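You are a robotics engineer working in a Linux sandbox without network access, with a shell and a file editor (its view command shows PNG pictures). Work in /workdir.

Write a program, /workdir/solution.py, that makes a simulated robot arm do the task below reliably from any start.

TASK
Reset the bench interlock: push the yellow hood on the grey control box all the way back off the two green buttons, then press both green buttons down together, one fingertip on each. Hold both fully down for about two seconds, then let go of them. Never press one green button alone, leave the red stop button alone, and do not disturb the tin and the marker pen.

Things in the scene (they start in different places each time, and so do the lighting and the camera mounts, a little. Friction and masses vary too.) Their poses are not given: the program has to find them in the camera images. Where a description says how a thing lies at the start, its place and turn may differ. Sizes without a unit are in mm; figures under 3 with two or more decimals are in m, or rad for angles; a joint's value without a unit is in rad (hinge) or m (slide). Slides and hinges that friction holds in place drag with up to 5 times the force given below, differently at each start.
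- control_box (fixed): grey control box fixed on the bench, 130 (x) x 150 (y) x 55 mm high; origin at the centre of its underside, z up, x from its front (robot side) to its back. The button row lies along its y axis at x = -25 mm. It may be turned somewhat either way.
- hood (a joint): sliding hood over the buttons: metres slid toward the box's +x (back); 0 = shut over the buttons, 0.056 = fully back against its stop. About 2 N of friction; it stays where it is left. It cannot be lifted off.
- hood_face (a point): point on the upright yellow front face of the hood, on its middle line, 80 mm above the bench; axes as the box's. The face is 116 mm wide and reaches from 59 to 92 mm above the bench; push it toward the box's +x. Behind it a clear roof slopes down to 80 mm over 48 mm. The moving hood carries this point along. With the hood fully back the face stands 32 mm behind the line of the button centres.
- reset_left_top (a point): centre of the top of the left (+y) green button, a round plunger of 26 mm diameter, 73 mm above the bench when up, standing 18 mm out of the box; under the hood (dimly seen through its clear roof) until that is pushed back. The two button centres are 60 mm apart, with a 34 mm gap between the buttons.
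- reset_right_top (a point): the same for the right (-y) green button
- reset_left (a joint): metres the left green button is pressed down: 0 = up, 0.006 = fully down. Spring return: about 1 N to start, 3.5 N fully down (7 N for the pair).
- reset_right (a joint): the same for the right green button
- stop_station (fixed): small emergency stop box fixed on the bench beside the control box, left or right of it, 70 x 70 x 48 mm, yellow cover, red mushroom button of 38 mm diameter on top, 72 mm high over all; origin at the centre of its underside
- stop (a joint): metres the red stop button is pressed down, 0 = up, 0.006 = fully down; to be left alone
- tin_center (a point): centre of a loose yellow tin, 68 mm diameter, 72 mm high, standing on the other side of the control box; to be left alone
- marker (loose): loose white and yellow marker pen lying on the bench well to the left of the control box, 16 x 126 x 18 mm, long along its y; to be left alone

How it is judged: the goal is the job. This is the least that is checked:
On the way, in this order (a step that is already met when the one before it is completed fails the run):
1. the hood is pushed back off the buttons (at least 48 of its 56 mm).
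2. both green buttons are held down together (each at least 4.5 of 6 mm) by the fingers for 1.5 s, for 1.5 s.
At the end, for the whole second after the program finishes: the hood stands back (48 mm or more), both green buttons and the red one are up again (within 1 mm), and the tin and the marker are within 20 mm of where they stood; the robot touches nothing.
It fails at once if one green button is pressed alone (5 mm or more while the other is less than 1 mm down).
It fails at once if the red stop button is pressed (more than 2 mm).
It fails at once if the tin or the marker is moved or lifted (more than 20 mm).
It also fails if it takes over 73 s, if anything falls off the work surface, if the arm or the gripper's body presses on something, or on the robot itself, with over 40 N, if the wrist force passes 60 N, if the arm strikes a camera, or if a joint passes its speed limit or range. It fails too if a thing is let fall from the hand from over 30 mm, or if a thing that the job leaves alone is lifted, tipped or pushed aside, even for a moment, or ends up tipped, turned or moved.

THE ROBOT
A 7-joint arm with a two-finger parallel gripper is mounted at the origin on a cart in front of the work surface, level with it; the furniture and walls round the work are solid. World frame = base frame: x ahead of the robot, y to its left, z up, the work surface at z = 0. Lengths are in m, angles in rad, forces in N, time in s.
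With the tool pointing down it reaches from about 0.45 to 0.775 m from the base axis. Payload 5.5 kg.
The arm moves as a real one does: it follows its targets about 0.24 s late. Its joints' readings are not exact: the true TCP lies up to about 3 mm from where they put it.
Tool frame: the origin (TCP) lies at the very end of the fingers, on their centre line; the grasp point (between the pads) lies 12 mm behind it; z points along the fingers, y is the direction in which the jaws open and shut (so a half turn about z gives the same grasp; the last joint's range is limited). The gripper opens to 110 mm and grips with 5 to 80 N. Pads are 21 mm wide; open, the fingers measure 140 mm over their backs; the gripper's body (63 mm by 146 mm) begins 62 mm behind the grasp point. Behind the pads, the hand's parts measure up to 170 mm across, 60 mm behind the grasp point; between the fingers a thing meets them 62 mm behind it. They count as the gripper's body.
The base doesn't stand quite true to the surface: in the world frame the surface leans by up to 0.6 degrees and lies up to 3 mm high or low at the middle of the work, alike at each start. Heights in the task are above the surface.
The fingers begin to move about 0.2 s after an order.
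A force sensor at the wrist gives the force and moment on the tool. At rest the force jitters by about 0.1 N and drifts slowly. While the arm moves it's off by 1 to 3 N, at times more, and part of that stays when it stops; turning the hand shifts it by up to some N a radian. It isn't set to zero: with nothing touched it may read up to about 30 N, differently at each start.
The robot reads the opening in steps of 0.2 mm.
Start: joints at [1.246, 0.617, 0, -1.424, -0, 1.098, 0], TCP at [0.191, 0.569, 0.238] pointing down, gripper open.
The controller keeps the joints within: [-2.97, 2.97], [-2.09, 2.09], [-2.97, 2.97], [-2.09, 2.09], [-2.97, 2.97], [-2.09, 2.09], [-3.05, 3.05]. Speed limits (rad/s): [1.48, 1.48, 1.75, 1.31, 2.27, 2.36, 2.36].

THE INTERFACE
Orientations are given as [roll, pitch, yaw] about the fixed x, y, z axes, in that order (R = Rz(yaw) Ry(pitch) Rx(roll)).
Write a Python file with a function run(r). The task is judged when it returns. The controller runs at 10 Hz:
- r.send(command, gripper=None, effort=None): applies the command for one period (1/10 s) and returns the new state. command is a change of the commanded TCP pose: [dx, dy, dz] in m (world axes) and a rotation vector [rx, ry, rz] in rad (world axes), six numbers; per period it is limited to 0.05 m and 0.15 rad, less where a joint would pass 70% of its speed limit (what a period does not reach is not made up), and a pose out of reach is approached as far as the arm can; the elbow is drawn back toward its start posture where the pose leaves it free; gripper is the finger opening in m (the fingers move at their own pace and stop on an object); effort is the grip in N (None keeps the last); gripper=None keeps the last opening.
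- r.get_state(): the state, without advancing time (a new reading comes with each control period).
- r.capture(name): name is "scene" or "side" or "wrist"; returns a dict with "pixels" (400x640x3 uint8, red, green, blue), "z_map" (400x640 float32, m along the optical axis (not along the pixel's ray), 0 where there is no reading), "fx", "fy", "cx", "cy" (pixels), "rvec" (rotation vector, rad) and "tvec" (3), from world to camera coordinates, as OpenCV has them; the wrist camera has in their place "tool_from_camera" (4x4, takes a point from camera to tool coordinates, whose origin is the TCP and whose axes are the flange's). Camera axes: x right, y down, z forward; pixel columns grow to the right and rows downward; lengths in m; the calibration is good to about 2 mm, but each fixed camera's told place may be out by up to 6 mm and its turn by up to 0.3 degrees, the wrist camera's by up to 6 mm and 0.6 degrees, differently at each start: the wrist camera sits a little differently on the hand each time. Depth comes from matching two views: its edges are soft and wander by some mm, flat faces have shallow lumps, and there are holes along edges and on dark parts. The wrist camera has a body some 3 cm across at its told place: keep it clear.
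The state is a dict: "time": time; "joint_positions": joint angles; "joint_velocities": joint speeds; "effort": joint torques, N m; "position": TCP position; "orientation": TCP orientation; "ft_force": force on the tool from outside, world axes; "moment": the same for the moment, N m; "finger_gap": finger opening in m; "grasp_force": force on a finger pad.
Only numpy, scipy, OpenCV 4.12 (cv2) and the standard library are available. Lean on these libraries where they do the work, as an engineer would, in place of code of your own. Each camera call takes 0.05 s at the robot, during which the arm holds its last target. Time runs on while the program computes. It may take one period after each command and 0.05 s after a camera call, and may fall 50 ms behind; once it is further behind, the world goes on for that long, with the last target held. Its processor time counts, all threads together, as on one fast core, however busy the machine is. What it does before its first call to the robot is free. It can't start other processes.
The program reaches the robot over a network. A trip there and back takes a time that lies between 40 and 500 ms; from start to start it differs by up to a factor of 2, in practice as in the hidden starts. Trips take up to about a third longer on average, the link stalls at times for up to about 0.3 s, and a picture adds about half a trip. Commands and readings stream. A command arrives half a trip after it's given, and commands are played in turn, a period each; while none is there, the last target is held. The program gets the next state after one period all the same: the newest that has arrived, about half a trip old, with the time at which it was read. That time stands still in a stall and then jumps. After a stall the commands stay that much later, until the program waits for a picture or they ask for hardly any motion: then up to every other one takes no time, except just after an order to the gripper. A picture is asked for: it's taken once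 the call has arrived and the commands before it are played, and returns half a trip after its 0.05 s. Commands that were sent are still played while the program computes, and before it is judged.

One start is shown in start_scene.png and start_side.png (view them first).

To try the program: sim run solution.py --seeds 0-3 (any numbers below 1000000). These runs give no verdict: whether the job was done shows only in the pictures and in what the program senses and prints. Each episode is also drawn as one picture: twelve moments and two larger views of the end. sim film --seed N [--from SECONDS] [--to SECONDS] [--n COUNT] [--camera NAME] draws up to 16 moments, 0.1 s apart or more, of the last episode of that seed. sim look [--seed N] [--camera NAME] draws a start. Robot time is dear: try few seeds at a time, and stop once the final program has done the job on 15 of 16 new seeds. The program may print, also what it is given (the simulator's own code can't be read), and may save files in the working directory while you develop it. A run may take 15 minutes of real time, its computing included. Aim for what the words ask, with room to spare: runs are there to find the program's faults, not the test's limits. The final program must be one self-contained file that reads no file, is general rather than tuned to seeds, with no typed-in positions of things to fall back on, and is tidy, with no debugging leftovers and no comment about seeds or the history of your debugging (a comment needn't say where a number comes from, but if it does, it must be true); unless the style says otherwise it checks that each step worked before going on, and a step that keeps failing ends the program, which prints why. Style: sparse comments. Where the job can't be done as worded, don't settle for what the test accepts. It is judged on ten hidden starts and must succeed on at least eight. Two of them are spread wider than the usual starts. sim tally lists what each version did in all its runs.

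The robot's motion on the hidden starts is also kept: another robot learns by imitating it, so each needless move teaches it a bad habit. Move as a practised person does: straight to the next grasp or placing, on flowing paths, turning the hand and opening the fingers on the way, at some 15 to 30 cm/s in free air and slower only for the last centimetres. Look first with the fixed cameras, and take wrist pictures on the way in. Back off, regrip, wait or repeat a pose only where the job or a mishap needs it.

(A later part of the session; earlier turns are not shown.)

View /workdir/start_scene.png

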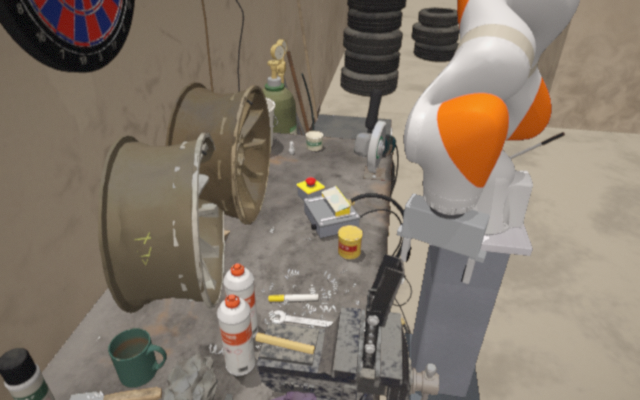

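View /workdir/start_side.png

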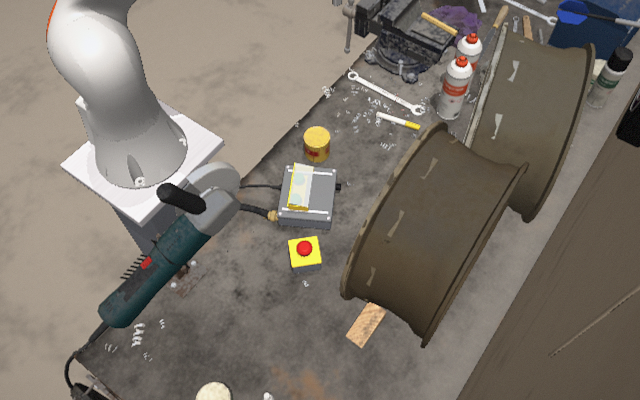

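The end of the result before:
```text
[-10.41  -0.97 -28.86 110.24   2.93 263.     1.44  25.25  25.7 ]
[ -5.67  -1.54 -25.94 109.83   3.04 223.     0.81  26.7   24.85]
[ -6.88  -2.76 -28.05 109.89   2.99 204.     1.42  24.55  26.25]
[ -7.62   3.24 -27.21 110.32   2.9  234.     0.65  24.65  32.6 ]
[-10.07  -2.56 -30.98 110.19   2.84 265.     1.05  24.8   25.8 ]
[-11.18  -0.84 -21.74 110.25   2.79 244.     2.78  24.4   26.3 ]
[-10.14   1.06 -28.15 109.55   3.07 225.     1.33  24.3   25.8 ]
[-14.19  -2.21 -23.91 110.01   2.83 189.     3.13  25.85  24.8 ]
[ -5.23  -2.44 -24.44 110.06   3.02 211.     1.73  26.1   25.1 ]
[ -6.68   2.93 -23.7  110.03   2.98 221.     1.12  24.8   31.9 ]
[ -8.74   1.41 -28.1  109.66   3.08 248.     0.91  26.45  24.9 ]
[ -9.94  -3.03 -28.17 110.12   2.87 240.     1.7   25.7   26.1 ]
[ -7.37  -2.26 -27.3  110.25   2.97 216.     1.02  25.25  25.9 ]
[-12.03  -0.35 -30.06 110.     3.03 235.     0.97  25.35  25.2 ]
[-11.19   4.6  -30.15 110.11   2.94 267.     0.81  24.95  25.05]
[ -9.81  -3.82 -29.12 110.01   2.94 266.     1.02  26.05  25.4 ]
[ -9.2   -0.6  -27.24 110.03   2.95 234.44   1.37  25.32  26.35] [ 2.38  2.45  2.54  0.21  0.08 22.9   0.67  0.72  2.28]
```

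```bash
cd /workdir; cat > solution.py <<'E'
"""Reset the bench interlock: slide the hood back, then hold both green buttons down."""
import cv2
import numpy as np
from scipy.interpolate import BSpline
from scipy.optimize import least_squares
from scipy.spatial.transform import Rotation, Slerp

DT = 0.1

# Control box, in its own frame (m).
BOX_HALF = np.array([0.065, 0.075])
BOX_TOP = 0.055
FACE_SHUT, FACE_BACK = -0.049, 0.007
HOOD_HALF_WIDTH, HOOD_LENGTH = 0.058, 0.048
HOOD_TOP, HOOD_TAIL = 0.092, 0.080
BUTTON_X, BUTTON_TOP, BUTTON_TRAVEL = -0.025, 0.073, 0.006

# Hand and arm (m).
FINGER_HALF_WIDTH = 0.0105
PAD_LENGTH = 0.0255
FINGER_GAP = 0.046  # puts the fingertips' centres 60 mm apart
WRIST = np.array([0, 0, -0.284])
SHOULDER = np.array([0, 0, 0.36])
MIN_REACH = 0.43  # shoulder to wrist, short of the elbow's limit
HAND_PARTS = [  # rounded boxes in the tool frame: centre, half sizes, radius
    ((0, 0, -0.115), (0.032, 0.075, 0.042), 0.0),
    ((-0.071, 0.005, -0.137), (0.018, 0.018, 0.018), 0.0),
    ((0, 0, -0.19), (0, 0, 0.02), 0.055),
    ((0, 0, -0.275), (0, 0, 0.01), 0.08),
]
CLEARANCE = 0.02

PUSH_HEIGHT = 0.082
LOOK_HEIGHT = 0.145


class Failure(Exception):
    pass


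class Frame:
    """A rigid pose."""

    def __init__(self, position, rotation):
        self.p, self.R = np.asarray(position, float), rotation

    def out(self, points):
        return self.R.apply(points) + self.p

    def into(self, points):
        return self.R.apply(points - self.p, inverse=True)


def tool_frame(state):
    return Frame(state["position"], Rotation.from_euler("xyz", state["orientation"]))


def box_frame(x, y, z, yaw):
    return Frame([x, y, z], Rotation.from_euler("z", yaw))


# ---------------------------------------------------------------- seeing

def camera_points(shot, max_step=np.inf):
    """Depth pixels as camera-frame points, without those on steps above max_step."""
    z = shot["z_map"]
    v, u = np.nonzero((z > 0) & (cv2.morphologyEx(z, cv2.MORPH_GRADIENT, np.ones((3, 3))) < max_step))
    z = z[v, u]
    return np.c_[(u - shot["cx"]) / shot["fx"] * z, (v - shot["cy"]) / shot["fy"] * z, z]


def fixed_cloud(shot):
    """World points within reach, with heights measured from the bench."""
    camera = Frame(np.ravel(shot["tvec"]), Rotation.from_rotvec(np.ravel(shot["rvec"])))
    pts = camera.into(camera_points(shot, 0.04))
    pts = pts[(pts[:, 0] > 0.2) & (np.hypot(pts[:, 0], pts[:, 1]) < 0.85) & (abs(pts[:, 2] - 0.25) < 0.28)]
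    pts[:, 2] -= np.median(pts[pts[:, 2] < 0.025, 2])
    return pts


def wrist_cloud(shot):
    mount = np.asarray(shot["tool_from_camera"])
    return camera_points(shot) @ mount[:3, :3].T + mount[:3, 3]


def mount_error(shot):
    """How far from their true place the wrist camera sees the open fingers."""
    pts = wrist_cloud(shot)
    x, y, z = pts[(abs(pts[:, 0]) < 0.02) & (abs(pts[:, 1]) < 0.08) & (abs(pts[:, 2] + 0.024) < 0.032)].T
    side = np.median(x[abs(x - np.percentile(x, 25)) < 0.0015])
    inner = (x > side + 0.004) & (x < side + 0.016)
    pads = inner & (z > -0.017) & (z < -0.008)
    left, right = np.median(y[pads & (y > 0)]), np.median(y[pads & (y < 0)])
    behind_pad = np.maximum(y - left, right - y)
    ledge = np.median(z[inner & (abs(behind_pad - 0.0015) < 0.0006) & (abs(z + PAD_LENGTH) < 0.011)])
    error = np.array([side + FINGER_HALF_WIDTH, (left + right) / 2, ledge + PAD_LENGTH])
    if not np.all(abs(error) < 0.012):
        raise Failure("the wrist camera does not see the fingers where they should be")
    return error


def find_box(cloud):
    """Match the height pattern of bench, lid and hood against the fixed cameras' points."""
    cell, size, half = 0.004, 430, 30
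    origin = np.array([0.0, -0.86])
    ij = ((cloud[:, :2] - origin) / cell).astype(int)
    bands = [(-0.02, 0.025), (0.046, 0.066), (0.075, 0.1)]
    layers = np.zeros((size // 2, size, 3), np.float32)
    for k, (low, high) in enumerate(bands):
        layers[(*ij[(cloud[:, 2] > low) & (cloud[:, 2] < high)].T, k)] = 1

    grid = (np.moveaxis(np.indices((2 * half + 1,) * 2), 0, -1) - half) * cell
    best = (0, None)
    for yaw in np.radians(np.arange(-75, 76, 5)):
        x, y = np.moveaxis(grid @ box_frame(0, 0, 0, yaw).R.as_matrix()[:2, :2], -1, 0)
        outside = np.maximum(abs(x) - BOX_HALF[0], abs(y) - BOX_HALF[1])
        box, rim = outside < 0, (outside > 0.004) & (outside < 0.016)
        hood = (x > FACE_SHUT) & (x < FACE_SHUT + HOOD_LENGTH) & (abs(y) < HOOD_HALF_WIDTH)
        lid = box & ~hood
        pattern = np.dstack([0.5 * rim - box, 1.0 * lid - hood - rim, 2.0 * hood - lid - rim])
        scores = cv2.matchTemplate(layers, pattern.astype(np.float32), cv2.TM_CCORR)
        _, score, _, (j, i) = cv2.minMaxLoc(scores / pattern.clip(0).sum())
        if score > best[0]:
            best = (score, box_frame(*(origin + (np.array([i, j]) + half + 0.5) * cell), 0, yaw))
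    print("score", best[0])
    if best[0] < 0.25:
        raise Failure("the fixed cameras do not show the control box")
    return best[1]


# ---------------------------------------------------------------- planning

def tall_things(cloud, box):
    """Points filling whatever stands higher than the hood near the box."""
    cell = 0.008
    pts = cloud[(cloud[:, 2] > 0.115) & (np.linalg.norm(cloud[:, :2] - box.p[:2], axis=1) < 0.26)]
    voxels, count = np.unique(np.round(pts / cell), axis=0, return_counts=True)
    tops = voxels[count > 1] * cell
    columns = np.vstack([tops - [0, 0, drop] for drop in np.arange(0, 0.3, 2 * cell)])
    return np.unique(np.round(columns[columns[:, 2] > 0.115] / cell), axis=0) * cell


def hand_rotation(box, lean):
    """Fingers down, jaws along the button row, camera to the back; lean tips the wrist to the back."""
    return box.R * Rotation.from_euler("y", np.pi + lean)


def room(tool, obstacles):
    """Distance from the hand to the nearest obstacle."""
    if not len(obstacles):
        return np.inf
    pts = tool.into(obstacles)
    return min(np.linalg.norm((abs(pts - centre) - half).clip(0), axis=1).min() - radius
               for centre, half, radius in HAND_PARTS)


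def choose_lean(box, points, obstacles):
    """The least lean that keeps the hand clear and the elbow in range at these box points."""
    best = (-np.inf, 0.0)
    for lean in np.radians(sorted(np.arange(-16, 25, 2), key=abs)):
        tools = [Frame(box.out(p), hand_rotation(box, lean)) for p in points]
        spare = min(min(room(t, obstacles) - CLEARANCE, np.linalg.norm(t.out(WRIST) - SHOULDER) - MIN_REACH)
                    for t in tools)
        if spare >= 0:
            return lean
        best = max(best, (spare, lean))
    return best[1]
E
cat > t1.py <<'E'
from solution import *
import pickle,glob,time
for f in sorted(glob.glob('data/g*.pkl')):
    d=pickle.load(open(f,'rb'));t=time.process_time()
    cl=np.vstack([fixed_cloud(d[n]) for n in('scene','side')]);t1=time.process_time()
    b=find_box(cl);t2=time.process_time()
    ob=tall_things(cl,b);
    L=[choose_lean(b,p,ob) for p in([[-.072,0,.082],[-.072,0,.145]],[[-.0035,0,.082]],[[-.025,0,.067]])]
    t3=time.process_time();e=mount_error(d['wrist'])
    print(b.p.round(3),b.R.as_euler('xyz',degrees=True)[2].round(),len(ob),np.degrees(L).round(),[round(room(Frame(b.out(p),hand_rotation(b,0)),ob),3) for p in([-.072,0,.082],[-.0035,0,.082])],(e*1000).round(1),np.diff([t,t1,t2,t3,time.process_time()]).round(2))
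E
python3 t1.py
```

```text
score 0.7649006622516556
[0.498 0.126 0.   ] 20.0 8060 [0. 0. 0.] [np.float64(0.051), np.float64(0.112)] [ 0.1 -1.  -3.4] [0.08 0.63 0.02 0.01]
score 0.7574916759156493
[0.514 0.054 0.   ] 5.0 10841 [12.  0.  0.] [np.float64(0.01), np.float64(0.071)] [ 4.8 -1.5 -0.5] [0.08 0.63 0.03 0.02]
score 0.738240177089098
[0.474 0.094 0.   ] -10.0 6195 [4. 0. 0.] [np.float64(0.02), np.float64(0.067)] [ 3.6 -2.8 -2.5] [0.08 0.62 0.02 0.02]
score 0.7078496406854616
[0.574 0.158 0.   ] 0.0 18267 [0. 0. 0.] [np.float64(0.113), np.float64(0.044)] [ 2.9  3.2 -1.7] [0.08 0.63 0.03 0.03]
score 0.7158712541620422
[0.562 0.122 0.   ] 5.0 17144 [0. 0. 0.] [np.float64(0.09), np.float64(0.058)] [ 0.4 -2.6 -5.5] [0.08 0.62 0.03 0.01]
score 0.6662977310459325
[0.486 0.098 0.   ] -10.0 6950 [2. 0. 0.] [np.float64(0.028), np.float64(0.073)] [-0.7 -0.9  3.7] [0.09 0.62 0.02 0.02]
score 0.7379634753735473
[0.49  0.114 0.   ] -10.0 7719 [0. 0. 0.] [np.float64(0.041), np.float64(0.091)] [ 0.3  1.1 -2.6] [0.08 0.62 0.02 0.02]
score 0.6120641947980078
[0.582 0.118 0.   ] 10.0 20907 [0. 0. 0.] [np.float64(0.096), np.float64(0.028)] [-3.7 -2.2  1.6] [0.07 0.64 0.04 0.02]
score 0.7502762430939226
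[0.538 0.058 0.   ] -15.0 14351 [0. 0. 0.] [np.float64(0.048), np.float64(0.077)] [ 5.3 -2.4  1.1] [0.09 0.62 0.03 0.02]
score 0.7476480354178195
[0.51  0.114 0.   ] -10.0 10842 [0. 0. 0.] [np.float64(0.055), np.float64(0.095)] [3.8 2.9 1.8] [0.08 0.63 0.02 0.01]
score 0.6950747094631987
[0.498 0.098 0.   ] -10.0 8655 [0. 0. 0.] [np.float64(0.029), np.float64(0.074)] [ 1.7  1.4 -2.6] [0.06 0.63 0.02 0.01]
score 0.6783723522853957
[0.522 0.118 0.   ] 45.0 12623 [0. 0. 0.] [np.float64(0.078), np.float64(0.097)] [ 0.6 -3.  -2.7] [0.08 0.62 0.02 0.03]
score 0.7249861802100608
[0.55  0.102 0.   ] 0.0 16652 [0. 0. 0.] [np.float64(0.074), np.float64(0.06)] [ 3.1 -2.3 -1.8] [0.08 0.62 0.03 0.02]
score 0.6992230854605993
[0.478 0.278 0.   ] 5.0 3126 [0. 0. 0.] [np.float64(0.193), np.float64(0.125)] [-1.5 -0.3 -4.6] [0.08 0.62 0.01 0.02]
score 0.7588790233074362
[0.518 0.274 0.   ] -5.0 8681 [0. 0. 0.] [np.float64(0.151), np.float64(0.083)] [-0.7  4.6 -4.6] [0.07 0.63 0.02 0.02]
score 0.7754424778761062
[0.506 0.25  0.   ] 25.0 7593 [0. 0. 0.] [np.float64(0.161), np.float64(0.099)] [ 0.7 -3.8 -3.6] [0.08 0.63 0.01 0.02]
```

```bash
cd /workdir; sed -i '/print("score"/d' solution.py; { cat solution.py; cat <<'E'

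import pickle,time
def run(r):
    d={n:r.capture(n) for n in ("scene","side","wrist")}
    cl=np.vstack([fixed_cloud(d[n]) for n in('scene','side')]);b=find_box(cl);ob=tall_things(cl,b)
    lean=choose_lean(b,[[-.072,0,.082],[-.072,0,.145]],ob)
    s=r.get_state();cur=tool_frame(s);a=cur;g=Frame(b.out([-.072,0,LOOK_HEIGHT]),hand_rotation(b,lean))
    n=28;sl=Slerp([0,1],Rotation.concatenate([a.R,g.R]));log=[]
    for i in range(1,n+1):
        t=i/n;u=t*t*(3-2*t);nx=Frame(a.p+(g.p-a.p)*u,sl(u))
        s=r.send(np.r_[nx.p-cur.p,(nx.R*cur.R.inv()).as_rotvec()],gripper=FINGER_GAP if i==1 else None);cur=nx
        log.append((s,cur.p))
    d['looks']=[]
    for k in range(3):
        c=r.capture('wrist');s=r.get_state();d['looks'].append((c,s));log.append((s,cur.p))
    for s,p in log[::3]+log[-4:]:print(round(s['time'],2),((p-s['position'])*1000).round(1),s['ft_force'].round(1),round(s['finger_gap'],4),s['joint_positions'][3].round(2))
    print(list(c.keys()))
    d['box']=(b.p,b.R.as_euler('xyz')[2])
    pickle.dump(d,open('data/h%d.pkl'%time.time_ns(),'wb'))
E
} > e1.py; sim run e1.py --seeds 1,7,11 || sim run e1.py --seeds 1-2; ls pics
```

```text
seed 1: ran (7.07 s, 0.35 s of it while the program computed)
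  peaks (forces smoothed over 0.04 s; joint_speed as a share of its limit): {'wrist_N': 0.83, 'joint_speed': 0.29}
  printed:
    1.6 [ 1.2 -1.5 -0.3] [ 1.  -7.5 -3.3] 0.1105 -1.42
    1.9 [ 17.1 -22.6  -5.1] [ 1.2 -7.2 -3.1] 0.1105 -1.42
    2.23 [ 41.3 -54.7 -12.3] [ 2.1 -6.  -3.3] 0.0483 -1.45
    2.52 [ 61.5 -82.1 -18.4] [ 0.1 -6.6 -1.8] 0.046 -1.52
    2.77 [  81.3 -108.8  -24.4] [-0.7 -7.2 -1.9] 0.046 -1.6
    3.12 [  81.5 -110.1  -24.6] [-0.4 -8.6 -2.4] 0.046 -1.71
    3.42 [  80.9 -109.6  -24.4] [ 0.2 -7.8 -2.2] 0.046 -1.78
    3.72 [ 71.2 -96.8 -21.5] [-1.7 -8.  -3.5] 0.046 -1.81
    4.02 [ 54.2 -73.7 -16.4] [-3.1 -7.8 -4.3] 0.046 -1.8
    4.32 [ 30.1 -41.1  -9.2] [-2.1 -8.4 -3.8] 0.046 -1.77
    5.65 [-0.  0. -0.] [-3.9 -7.3 -3.1] 0.046 -1.73
    4.32 [ 30.1 -41.1  -9.2] [-2.1 -8.4 -3.8] 0.046 -1.77
    4.78 [ 2.5 -3.4 -0.8] [-3.4 -7.9 -3.4] 0.046 -1.74
    5.21 [ 0.1 -0.1 -0. ] [-3.7 -7.4 -3. ] 0.046 -1.73
    5.65 [-0.  0. -0.] [-3.9 -7.3 -3.1] 0.046 -1.73
    ['pixels', 'z_map', 'fx', 'fy', 'cx', 'cy', 'tool_from_camera']
seed 7: ran (6.45 s, 0.32 s of it while the program computed)
  peaks (forces smoothed over 0.04 s; joint_speed as a share of its limit): {'wrist_N': 0.81, 'joint_speed': 0.34}
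  printed:
    1.27 [ 0.8 -1.6 -0.4] [ 2.1 -7.2  0.7] 0.1105 -1.42
    1.62 [ 12.6 -24.4  -5.1] [ 2.  -7.   0.8] 0.1105 -1.42
    1.93 [ 31.1 -60.5 -12.7] [ 2.6 -5.4 -0.2] 0.0499 -1.45
    2.23 [ 46.2 -90.6 -18.9] [ 0.9 -6.7  0.7] 0.046 -1.53
    2.52 [  57.3 -113.2  -23.6] [ 2.9 -7.1  0.5] 0.046 -1.65
    2.82 [  61.3 -122.1  -25.4] [ 2.7 -8.3 -0.3] 0.046 -1.78
    3.12 [  58.6 -117.6  -24.4] [ 2.9 -9.9  0.2] 0.046 -1.89
    3.42 [  51.5 -103.8  -21.5] [ 1.5 -8.9  2.1] 0.046 -1.97
    3.73 [ 39.  -78.7 -16.2] [ 1.6 -9.5  1. ] 0.046 -2.01
    3.98 [ 23.8 -48.2  -9.9] [  3.2 -10.8   0.7] 0.046 -2.01
    5.07 [ 0. -0. -0.] [  1.4 -10.    0.9] 0.046 -2.0
    3.98 [ 23.8 -48.2  -9.9] [  3.2 -10.8   0.7] 0.046 -2.01
    4.43 [ 2.4 -5.  -1.1] [  2.6 -10.4   1. ] 0.046 -2.0
    4.76 [ 0.2 -0.3 -0.1] [ 1.4 -9.9  0.8] 0.046 -2.0
    5.07 [ 0. -0. -0.] [  1.4 -10.    0.9] 0.046 -2.0
    ['pixels', 'z_map', 'fx', 'fy', 'cx', 'cy', 'tool_from_camera']
seed 11: ran (6.4 s, 0.33 s of it while the program computed)
  peaks (forces smoothed over 0.04 s; joint_speed as a share of its limit): {'wrist_N': 1.56, 'joint_speed': 0.34}
  printed:
    1.26 [ 1.  -1.8 -0.4] [-6.1  4.  -4.7] 0.1105 -1.42
    1.56 [ 14.9 -26.4  -4.9] [-6.6  4.3 -4.8] 0.1099 -1.43
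    1.82 [ 35.7 -63.5 -11.9] [-7.   4.2 -3.7] 0.0474 -1.46
    2.14 [ 50.1 -90.4 -16.9] [-5.5  4.1 -4.1] 0.046 -1.57
    2.44 [  59.3 -108.1  -20.2] [-6.8  3.8 -3.5] 0.046 -1.7
    2.76 [  60.2 -111.   -20.7] [-6.2  4.3 -4.7] 0.046 -1.83
    3.06 [  58.9 -108.9  -20.2] [-6.5  4.1 -4.1] 0.046 -1.92
    3.37 [ 50.2 -93.2 -17.2] [-7.7  6.4 -5. ] 0.046 -1.96
    3.62 [ 41.7 -77.2 -14.3] [-6.   5.1 -4. ] 0.046 -1.95
    3.97 [ 18.2 -34.   -6.4] [-6.   5.  -4.6] 0.046 -1.92
    5.01 [ 0.  -0.1 -0. ] [-7.4  5.9 -4.4] 0.046 -1.89
    3.97 [ 18.2 -34.   -6.4] [-6.   5.  -4.6] 0.046 -1.92
    4.43 [ 2.6 -4.7 -0.9] [-6.9  5.8 -4.8] 0.046 -1.9
    4.72 [ 0.3 -0.5 -0.1] [-7.3  5.7 -4.4] 0.046 -1.89
    5.01 [ 0.  -0.1 -0. ] [-7.4  5.9 -4.4] 0.046 -1.89
    ['pixels', 'z_map', 'fx', 'fy', 'cx', 'cy', 'tool_from_camera']
seed 1 drawn, picture: /workdir/pics/film_19_1.png
seed 7 drawn, picture: /workdir/pics/film_19_7.png
seed 11 drawn, picture: /workdir/pics/film_19_11.png
3 run
crops.png
film_19_1.png
film_19_11.png
film_19_7.png
hm.png
look_1.png
w.png
```

```bash
cd /workdir; cat > v5.py <<'E'
from solution import *
import pickle,glob
rows=[]
for f in sorted(glob.glob('data/h*.pkl')):
    d=pickle.load(open(f,'rb'));c,s=d['looks'][-1];e=mount_error(d['wrist']);b=box_frame(*d['box'][0],d['box'][1])
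    P=b.into(tool_frame(s).out(wrist_cloud(c)-e));Z=np.zeros((400,640));Z[c['z_map']>0]=P[:,2]
    h=cv2.applyColorMap(np.clip((Z-.04)/.06*255,0,255).astype('u1'),cv2.COLORMAP_TURBO)
    Q=P[abs(P[:,1])<.045];im=np.full((400,640),255)
    u=((Q[:,0]+.1)*4000).astype(int);v=((.1-Q[:,2])*4000).astype(int);k=(u>=0)&(u<640)&(v>=0)&(v<400)
    np.subtract.at(im,(v[k],u[k]),30);im=im.clip(0,255).astype('u1');im[::40]=200;im[:,::40]=200
    rows.append(np.hstack([c['pixels'][...,::-1],h,np.dstack([im]*3)]))
cv2.imwrite('pics/w.png',np.vstack(rows))
E
python3 v5.py
```

View /workdir/pics/w.png

View /workdir/pics/film_19_1.png

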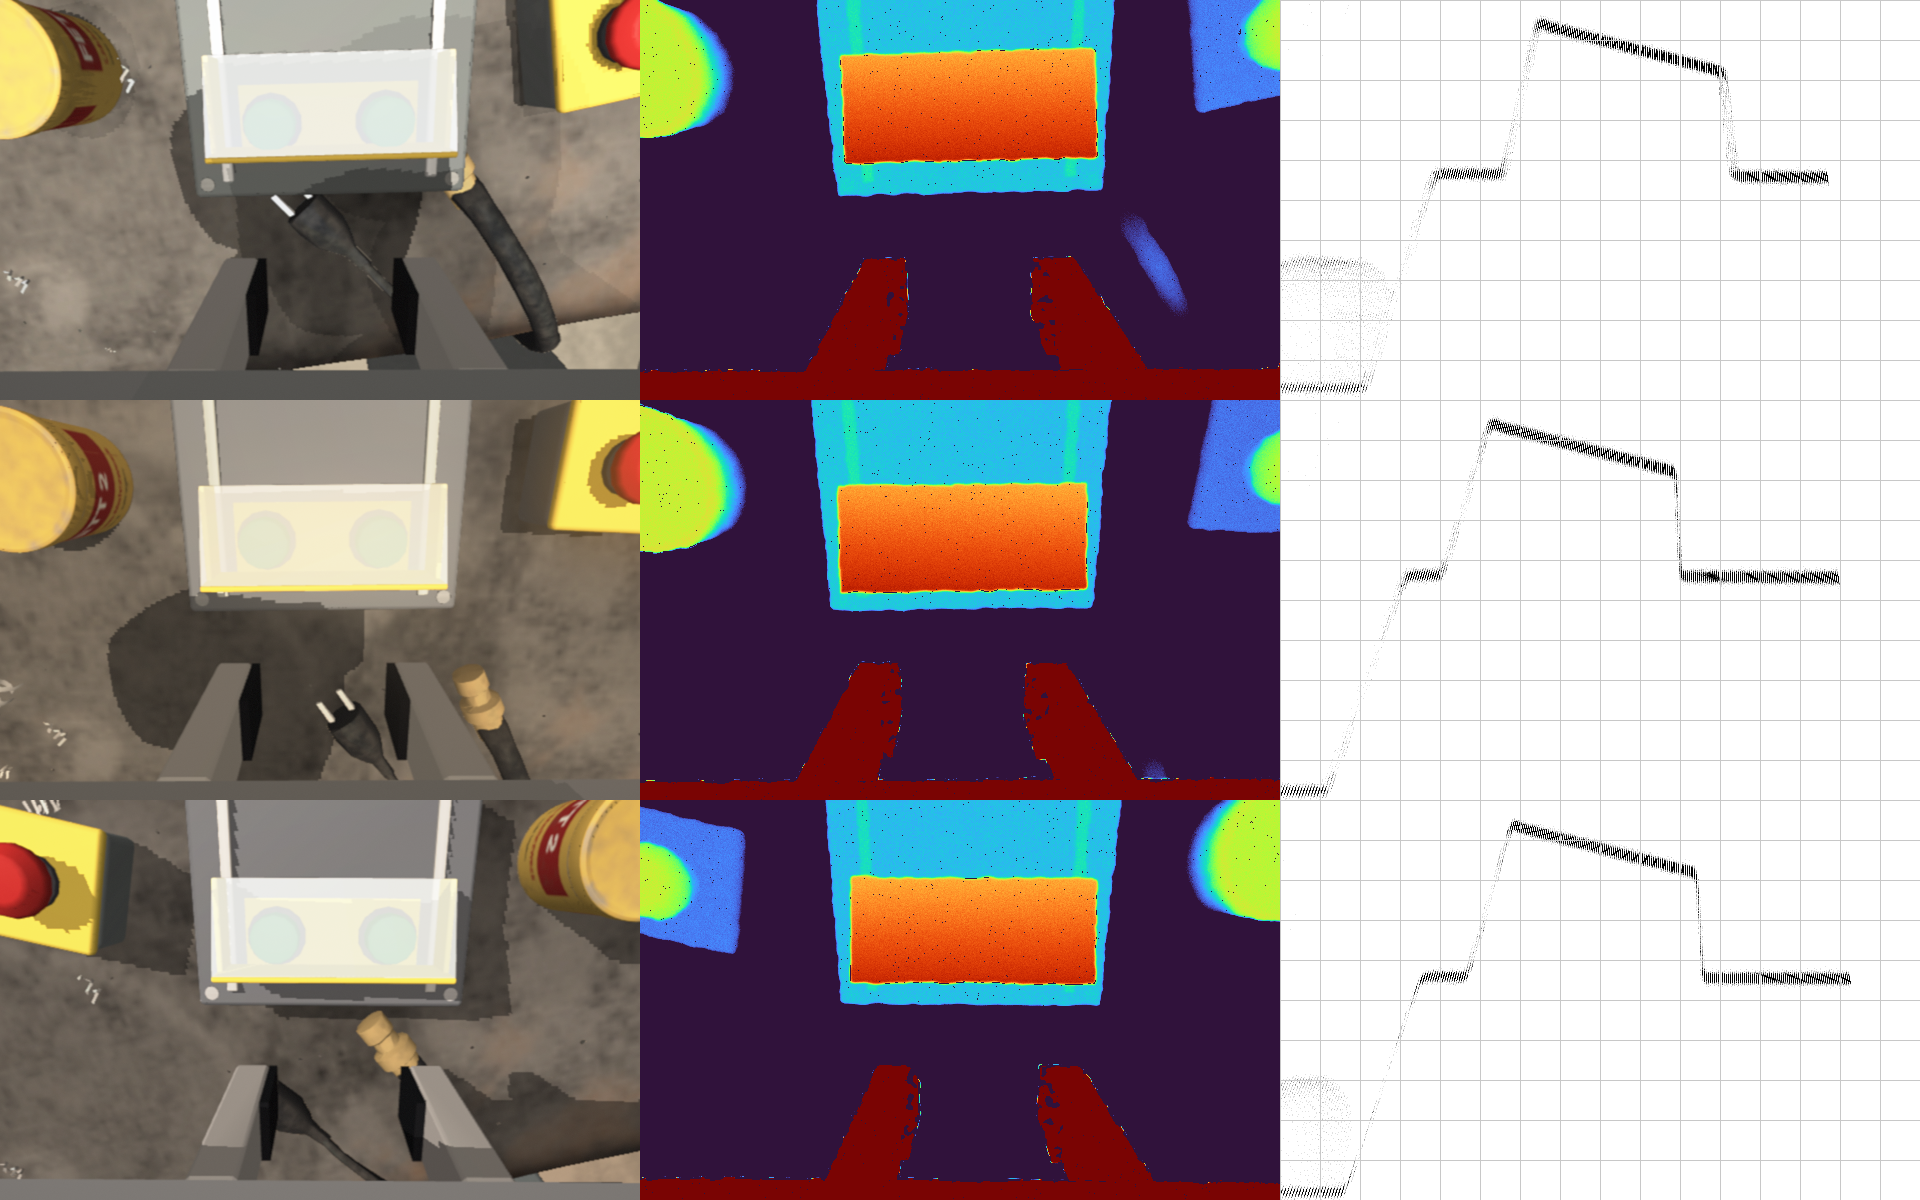

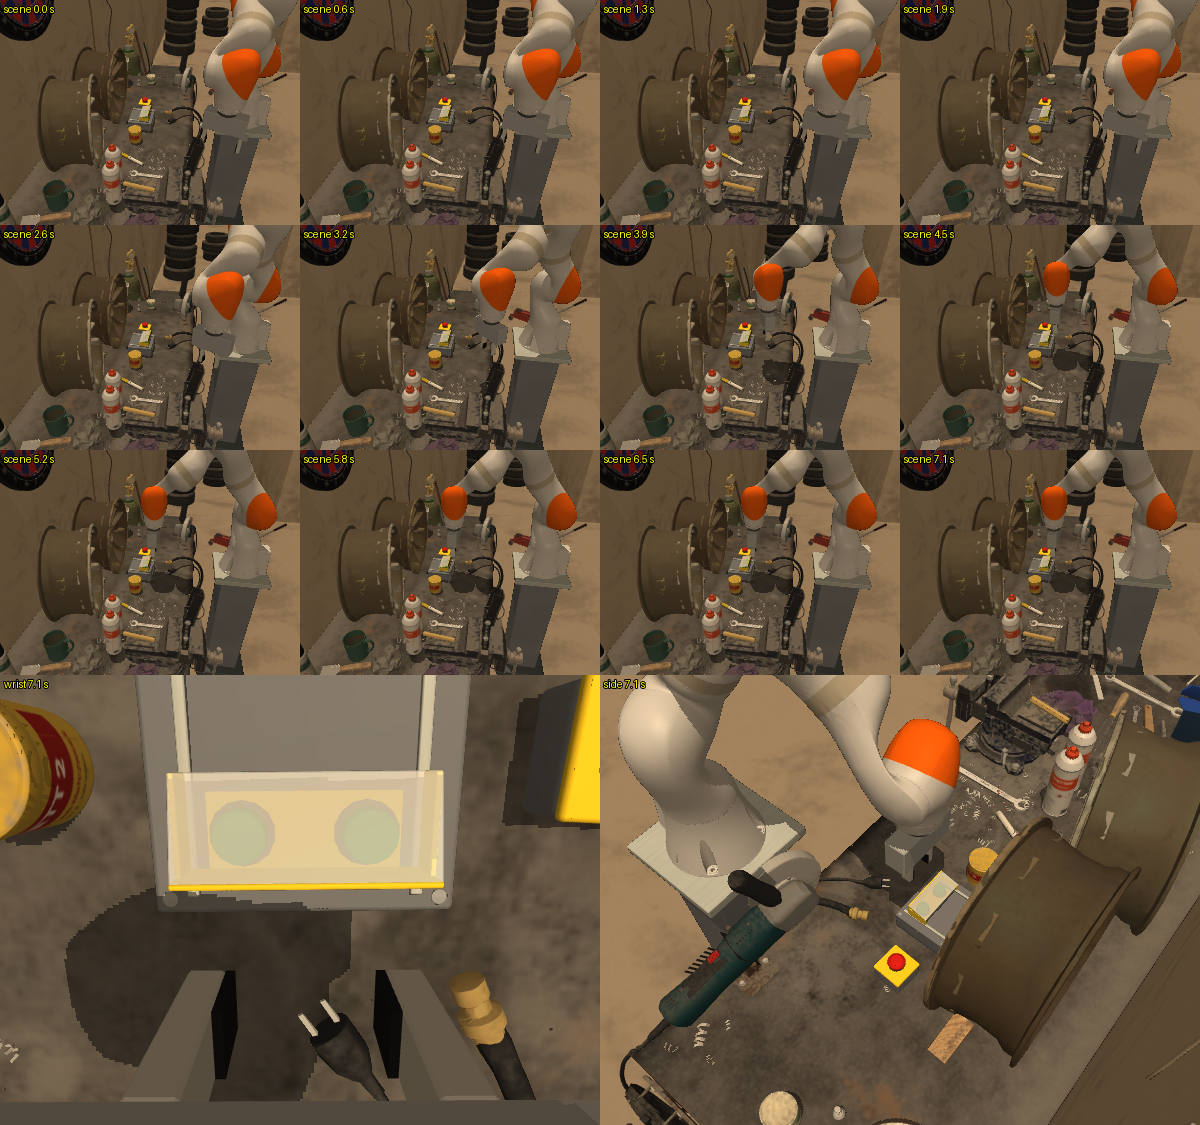

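```bash
cd /workdir; python3 - <<'E'
s=open('solution.py').read()
s=s.replace("from scipy.interpolate import BSpline\n","from scipy.ndimage import uniform_filter1d\n")
s=s.replace('''

# ---------------------------------------------------------------- planning
''','''

def measure_box(shot, tool, offset, guess):
    """Fit the lid's outline in a wrist picture. Returns the box frame and the x of the hood's face."""
    shot = dict(shot, z_map=cv2.medianBlur(shot["z_map"], 5))
    pts = np.full(shot["z_map"].shape + (3,), np.nan)
    pts[shot["z_map"] > 0] = guess.into(tool.out(wrist_cloud(shot) - offset))
    eye = guess.into(tool.out(np.asarray(shot["tool_from_camera"])[:3, 3] - offset))
    z = pts[..., 2]
    beyond = (abs(pts[..., :2]) - BOX_HALF).max(-1)
    lid = z[(beyond < -0.005) & (abs(z - BOX_TOP) < 0.015)]
    if lid.size < 2000:
        raise Failure("the wrist camera does not show the box's lid")
    top = np.median(lid)

    raised = (z > top - 0.012).astype(np.uint8)
    border = (raised > cv2.erode(raised, np.ones((3, 3)))) & (beyond < 0.02) & (z < top + 0.003)
    rays = pts[border] - eye
    outline = eye + rays * ((top - eye[2]) / rays[:, 2:])

    def misfit(q):
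        return (abs(box_frame(q[0], q[1], 0, q[2]).into(outline)[:, :2]) - BOX_HALF).max(1)

    q = np.zeros(3)
    for scale in (0.006, 0.001):
        q = least_squares(misfit, q, loss="cauchy", f_scale=scale).x
    fit = box_frame(q[0], q[1], top - BOX_TOP, q[2])
    on_edge = fit.into(outline)[abs(misfit(q)) < 0.002]
    if min(np.sum(on_edge[:, 0] < 0.003 - BOX_HALF[0]), np.sum(abs(on_edge[:, 1]) > BOX_HALF[1] - 0.003)) < 60:
        raise Failure("the lid's outline in the wrist picture does not fit the box")

    x, y, z = fit.into(pts[beyond < 0.01]).T
    crest = x[(abs(y) < 0.8 * HOOD_HALF_WIDTH) & (abs(z - HOOD_TOP) < 0.007)]
    if crest.size < 500:
        raise Failure("the wrist camera does not show the hood")
    return Frame(guess.out(fit.p), guess.R * fit.R), np.percentile(crest, 1)


# ---------------------------------------------------------------- planning
''')
s=s.replace("cell, size, half = 0.004, 430, 30","cell, size, half = 0.005, 344, 24")
open('solution.py','w').write(s)
E
cat > t2.py <<'E'
from solution import *
import pickle,glob,time
for f in sorted(glob.glob('data/h*.pkl')):
    d=pickle.load(open(f,'rb'));e=mount_error(d['wrist']);g=box_frame(*d['box'][0],d['box'][1])
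    for c,s in d['looks']:
        t=time.process_time();b,face=measure_box(c,tool_frame(s),e,g)
        print(((b.p-g.p)*1000).round(1),(b.R*g.R.inv()).as_rotvec(degrees=True)[2].round(2),round(face*1000,1),round(time.process_time()-t,3))
E
python3 t2.py
{ cat solution.py; cat <<'E'

def run(r):
    d={n:r.capture(n) for n in ("scene","side","wrist")}
    cl=np.vstack([fixed_cloud(d[n]) for n in('scene','side')]);b=find_box(cl);ob=tall_things(cl,b);e=mount_error(d['wrist'])
    lean=choose_lean(b,[[-.075,0,.082],[-.075,0,.145]],ob)
    cur=[tool_frame(r.get_state())]
    def go(p,lean,n,log=False,hold=0,lin=False):
        a=cur[0];g=Frame(b.out(p),hand_rotation(b,lean));sl=Slerp([0,1],Rotation.concatenate([a.R,g.R]))
        for i in range(1,n+1+hold):
            t=min(i/n,1);u=t if lin else t*t*(3-2*t);nx=Frame(a.p+(g.p-a.p)*u,sl(u))
            s=r.send(np.r_[nx.p-cur[0].p,(nx.R*cur[0].R.inv()).as_rotvec()],gripper=FINGER_GAP);cur[0]=nx
            if log:
                f=b.R.apply(s['ft_force']-f0,inverse=True)
                if i%log==0:print(round(s['time'],2),(b.into(nx.p)*1000).round(1),(b.into(s['position'])*1000).round(1),f.round(1),(b.R.apply(s['moment']-m0,inverse=True)).round(2))
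                if np.linalg.norm(f)>22:print('abort');return s
        return s
    go([-.075,0,.145],lean,28,hold=2)
    c=r.capture('wrist');s=r.get_state();b,face=measure_box(c,tool_frame(s),e,b);print(b.p,face,lean,e)
    s=go([-.075,0,.082],lean,8,hold=5);f0=s['ft_force'];m0=s['moment']
    go([-.008,0,.082],0,15,2,hold=2)
    go([.002,0,.082],0,25,1,hold=5,lin=True)
    s=go([-.025,0,.078],0,6,2,hold=8);f0=s['ft_force'];m0=s['moment']
    go([-.025,0,.062],0,40,1,hold=5,lin=True)
    go([-.025,0,.14],0,10,hold=3)
    c=r.capture('wrist');s=r.get_state();b2,face=measure_box(c,tool_frame(s),e,b);print(b2.p-b.p,face)
E
} > e2.py; sim run e2.py --seeds 2,3
```

```text
[ 5.4 -8.7 -0.1] 0.23 -39.1 0.203
[ 3.1 -1.7  1. ] 1.24 -39.0 0.178
[ 2.8 -0.9  1.1] 1.31 -39.0 0.174
[ 0.8 -8.3 -0.8] -0.51 -43.9 0.19
[-4.2 -0.   0.8] 0.6 -44.1 0.177
[-4.4  0.4  0.9] 0.64 -44.3 0.189
[ 2.  -5.6 -0.4] -1.16 -42.6 0.146
[ 0.  -0.5  0.4] -0.55 -42.6 0.144
[-0.3  0.4  0.5] -0.34 -42.5 0.145
seed 2: ran (13.84 s, 0.31 s of it while the program computed)
  peaks (forces smoothed over 0.04 s; joint_speed as a share of its limit): {'wrist_N': 46.91, 'joint_speed': 0.36}
  printed:
    [0.51089333 0.04264785 0.00077473] -0.04139837436995638 0.24434609527920614 [ 0.00482496 -0.00154038 -0.00045012]
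    6.15 [-71.7  -0.   82. ] [-75.    0.3  83.1] [0.4 0.5 0.7] [ 0.03 -0.01  0.  ]
    6.35 [-63.2   0.   82. ] [-75.    0.   82.2] [0.6 0.2 0.9] [ 0.01 -0.02 -0.02]
    6.55 [-51.4  -0.   82. ] [-74.2   0.1  82. ] [ 0.6 -0.1  0.7] [ 0.    0.01 -0.03]
    6.72 [-38.2   0.   82. ] [-70.8  -0.   82. ] [0.7 0.6 0.4] [-0.02  0.04 -0.01]
    6.95 [-25.4   0.   82. ] [-61.4   0.   81.9] [0.3 0.1 1. ] [ 0.01  0.09 -0.01]
    7.11 [-15.  -0.  82.] [-52.8  -0.1  81.8] [-7.  -0.4  0.2] [-0.16  1.43  0.21]
    7.33 [-8.9  0.  82. ] [-38.9  -0.   81.6] [-7.1 -0.1 -4.7] [-0.26  1.45  0.21]
    7.55 [-8. -0. 82.] [-25.7  -0.   81.6] [-6.4 -0.8 -4.4] [-0.26  1.54  0.22]
    7.75 [-7.6  0.  82. ] [-16.2  -0.   81.6] [-6.4 -0.6 -5.7] [-0.28  1.61  0.2 ]
    7.85 [-7.2 -0.  82. ] [-12.9  -0.   81.6] [-7.  -0.9 -5.3] [-0.29  1.6   0.22]
    7.95 [-6.8 -0.  82. ] [-10.8  -0.   81.6] [-6.7 -0.8 -5.2] [-0.29  1.62  0.18]
    8.03 [-6.4 -0.  82. ] [-10.   -0.   81.6] [-6.4 -0.6 -5. ] [-0.3   1.65  0.19]
    8.1 [-6. -0. 82.] [-9.5 -0.  81.6] [-6.1 -0.8 -5.2] [-0.34  1.65  0.21]
    8.23 [-5.6 -0.  82. ] [-8.9 -0.  81.6] [-6.5 -0.6 -5.4] [-0.31  1.66  0.19]
    8.34 [-5.2 -0.  82. ] [-8.4 -0.  81.6] [-6.5 -0.6 -5.8] [-0.33  1.67  0.18]
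    8.43 [-4.8 -0.  82. ] [-8.1 -0.  81.6] [-6.3 -0.8 -5.8] [-0.32  1.65  0.2 ]
    8.53 [-4.4 -0.  82. ] [-7.7 -0.1 81.6] [-6.  -0.8 -6. ] [-0.34  1.65  0.2 ]
    8.65 [-4.  0. 82.] [-7.2 -0.  81.6] [-6.2 -0.9 -5.9] [-0.35  1.66  0.2 ]
    8.75 [-3.6 -0.  82. ] [-6.8 -0.  81.7] [-6.3 -0.9 -6.2] [-0.34  1.66  0.2 ]
    8.85 [-3.2  0.  82. ] [-6.4 -0.  81.6] [-6.3 -0.9 -5.9] [-0.34  1.64  0.19]
    8.9 [-2.8 -0.  82. ] [-6.2 -0.  81.7] [-6.1 -0.8 -6. ] [-0.34  1.65  0.18]
    9.05 [-2.4  0.  82. ] [-5.6 -0.  81.6] [-6.2 -1.1 -5.9] [-0.34  1.66  0.18]
    9.12 [-2. -0. 82.] [-5.3 -0.  81.6] [-6.2 -0.8 -5.7] [-0.35  1.66  0.19]
    9.22 [-1.6  0.  82. ] [-4.9 -0.  81.6] [-6.  -1.  -6.5] [-0.35  1.66  0.2 ]
    9.34 [-1.2  0.  82. ] [-4.6 -0.1 81.6] [-9.5 -1.  -3.8] [-0.32  2.26  0.29]
    9.43 [-0.8  0.  82. ] [-4.5 -0.  81.6] [-13.2  -1.2  -0.7] [-0.26  2.92  0.37]
    9.55 [-0.4  0.  82. ] [-4.4 -0.  81.6] [-18.6  -1.5   3.9] [-0.21  3.92  0.53]
    9.62 [ 0.  0. 82.] [-4.3 -0.  81.6] [-21.5  -1.7   6.3] [-0.2   4.47  0.6 ]
    abort
    abort
    9.84 [-2.4  0.  81.2] [-4.1 -0.  81.5] [-4.1 -0.2  3.2] [0.03 0.74 0.1 ]
    9.94 [-3.  -0.  80.7] [-4.  -0.  81.5] [-8.4 -0.4  6.9] [0.06 1.53 0.18]
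    10.05 [-3.6 -0.  80.2] [-3.9  0.  81.4] [-13.   -0.5  11.3] [0.11 2.43 0.27]
    10.15 [-4.2  0.  79.7] [-3.9 -0.  81.4] [-12.3  -0.4  12.5] [0.17 2.27 0.25]
    10.25 [-4.7 -0.  79.2] [-4.  -0.  81.3] [-6.2 -0.4  9.3] [0.19 1.1  0.13]
    10.34 [-5.3  0.  78.7] [-4.2 -0.  81.1] [-1.4  0.  10. ] [0.3  0.17 0.04]
    10.43 [-5.9  0.  78.3] [-4.3  0.  81. ] [ 2.9  0.2 11.8] [ 0.43 -0.69 -0.06]
    10.53 [-6.5 -0.  77.8] [-4.4  0.  80.6] [9.2 0.7 5.4] [ 0.37 -1.89 -0.21]
    10.64 [-7.1 -0.  77.3] [-4.5  0.  80.1] [16.4  1.2 -1. ] [ 0.31 -3.18 -0.41]
    10.75 [-7.6  0.  76.8] [-4.7  0.  79.6] [22.7  1.8 -6.4] [ 0.21 -4.31 -0.57]
    abort
    [-0.00119787  0.00171006  0.00282891] 0.006498437363118146
seed 3: ran (13.29 s, 0.29 s of it while the program computed)
  peaks (forces smoothed over 0.04 s; joint_speed as a share of its limit): {'wrist_N': 43.98, 'joint_speed': 0.35}
  printed:
    [0.49512349 0.12147191 0.00051871] -0.041057979268399235 0.0 [ 8.90674178e-05 -9.75630607e-04 -3.36002814e-03]
    5.95 [-71.7   0.   82. ] [-75.    0.   82.3] [-0.2 -0.2 -0.2] [ 0.01 -0.01 -0.01]
    6.13 [-63.2  -0.   82. ] [-74.8   0.   82.1] [-0.4 -0.  -0.1] [ 0.01  0.   -0.02]
    6.33 [-51.4   0.   82. ] [-71.7   0.1  82. ] [-0.8  0.1 -0.6] [ 0.02  0.02 -0.01]
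    6.55 [-38.2   0.   82. ] [-63.5   0.   82. ] [-1.   0.3 -0.3] [ 0.03  0.02 -0.02]
    6.72 [-25.4  -0.   82. ] [-53.9  -0.   82. ] [-0.1  0.3 -0.5] [ 0.02  0.03 -0.01]
    6.94 [-15.  -0.  82.] [-40.4  -0.   82. ] [-3.  -0.1  0.6] [-0.01  0.45  0.07]
    7.15 [-8.9  0.  82. ] [-27.5   0.   82. ] [-2.1 -0.5 -0.1] [-0.02  0.43  0.04]
    7.32 [-8. -0. 82.] [-18.6   0.   82. ] [-3.1 -0.6  0.7] [-0.08  0.42  0.05]
    7.53 [-7.6  0.  82. ] [-11.2   0.   82. ] [-2.  -1.2  0.7] [-0.13  0.39  0.05]
    7.64 [-7.2  0.  82. ] [-9.5  0.  82. ] [-2.6 -0.9  0.8] [-0.11  0.4   0.04]
    7.73 [-6.8 -0.  82. ] [-8.9 -0.  82. ] [-2.4 -1.1  1. ] [-0.11  0.37  0.05]
    7.83 [-6.4 -0.  82. ] [-8.5 -0.  82. ] [-2.7 -0.9  0.9] [-0.12  0.41  0.06]
    7.95 [-6. -0. 82.] [-8.1 -0.  82. ] [-2.7 -0.8  0.9] [-0.11  0.39  0.05]
    8.04 [-5.6  0.  82. ] [-7.7 -0.  82. ] [-2.6 -0.8  0.9] [-0.13  0.39  0.06]
    8.13 [-5.2 -0.  82. ] [-7.3 -0.  82. ] [-2.8 -1.1  0.8] [-0.12  0.4   0.05]
    8.23 [-4.8 -0.  82. ] [-6.9 -0.  82. ] [-2.6 -0.9  0.6] [-0.14  0.4   0.06]
    8.34 [-4.4  0.  82. ] [-6.5 -0.1 82. ] [-2.7 -1.2  0.7] [-0.14  0.39  0.04]
    8.45 [-4.  0. 82.] [-6.1 -0.1 82. ] [-2.7 -1.1  0.6] [-0.16  0.41  0.05]
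    8.53 [-3.6 -0.  82. ] [-5.8 -0.  82. ] [-2.6 -1.2  0.5] [-0.15  0.4   0.06]
    8.65 [-3.2 -0.  82. ] [-5.3 -0.  82. ] [-2.5 -1.   0.7] [-0.14  0.39  0.05]
    8.75 [-2.8  0.  82. ] [-4.9  0.  82. ] [-2.6 -0.9  0.4] [-0.16  0.39  0.03]
    8.84 [-2.4  0.  82. ] [-4.5 -0.  82. ] [-2.8 -0.8  0.4] [-0.14  0.38  0.04]
    8.95 [-2. -0. 82.] [-4.1 -0.  82. ] [-2.7 -0.9  0.6] [-0.18  0.39  0.07]
    9.01 [-1.6 -0.  82. ] [-3.9 -0.  82. ] [-3.  -1.1  0.6] [-0.18  0.5   0.06]
    9.15 [-1.2  0.  82. ] [-3.6 -0.  81.9] [-8.3 -1.6  3.9] [-0.21  1.46  0.14]
    9.25 [-0.8  0.  82. ] [-3.5 -0.1 81.9] [-12.9  -1.6   7.8] [-0.16  2.29  0.23]
    9.34 [-0.4 -0.  82. ] [-3.4 -0.  81.9] [-17.   -1.8  11.1] [-0.18  3.02  0.33]
    9.44 [ 0.  0. 82.] [-3.3 -0.  81.9] [-21.3  -2.1  14.8] [-0.15  3.84  0.41]
    abort
    abort
    9.65 [-2.4  0.  81.2] [-3.2  0.  81.8] [-4.3 -0.2  3.5] [0.02 0.83 0.08]
    9.75 [-3.  -0.  80.7] [-3.1  0.  81.8] [-8.4 -0.4  7.6] [0.03 1.62 0.17]
    9.82 [-3.6 -0.  80.2] [-3.1 -0.  81.7] [-8.3 -0.3  8.8] [0.12 1.57 0.16]
    9.93 [-4.2  0.  79.7] [-3.2 -0.  81.7] [-2.1 -0.1  6.1] [0.22 0.33 0.04]
    10.05 [-4.7 -0.  79.2] [-3.3 -0.  81.4] [ 6.3  0.9 -1.2] [ 0.21 -1.17 -0.12]
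    10.11 [-5.3 -0.  78.7] [-3.5 -0.  81.2] [10.5  1.4 -5.3] [ 0.2  -1.95 -0.22]
    10.24 [-5.9  0.  78.3] [-3.7  0.  80.6] [ 19.1   1.5 -13. ] [ 0.19 -3.51 -0.36]
    abort
    [-0.00088669  0.00149611  0.00226607] 0.006851791971765412
seed 2 drawn, picture: /workdir/pics/film_21_2.png
seed 3 drawn, picture: /workdir/pics/film_21_3.png
2 run
```

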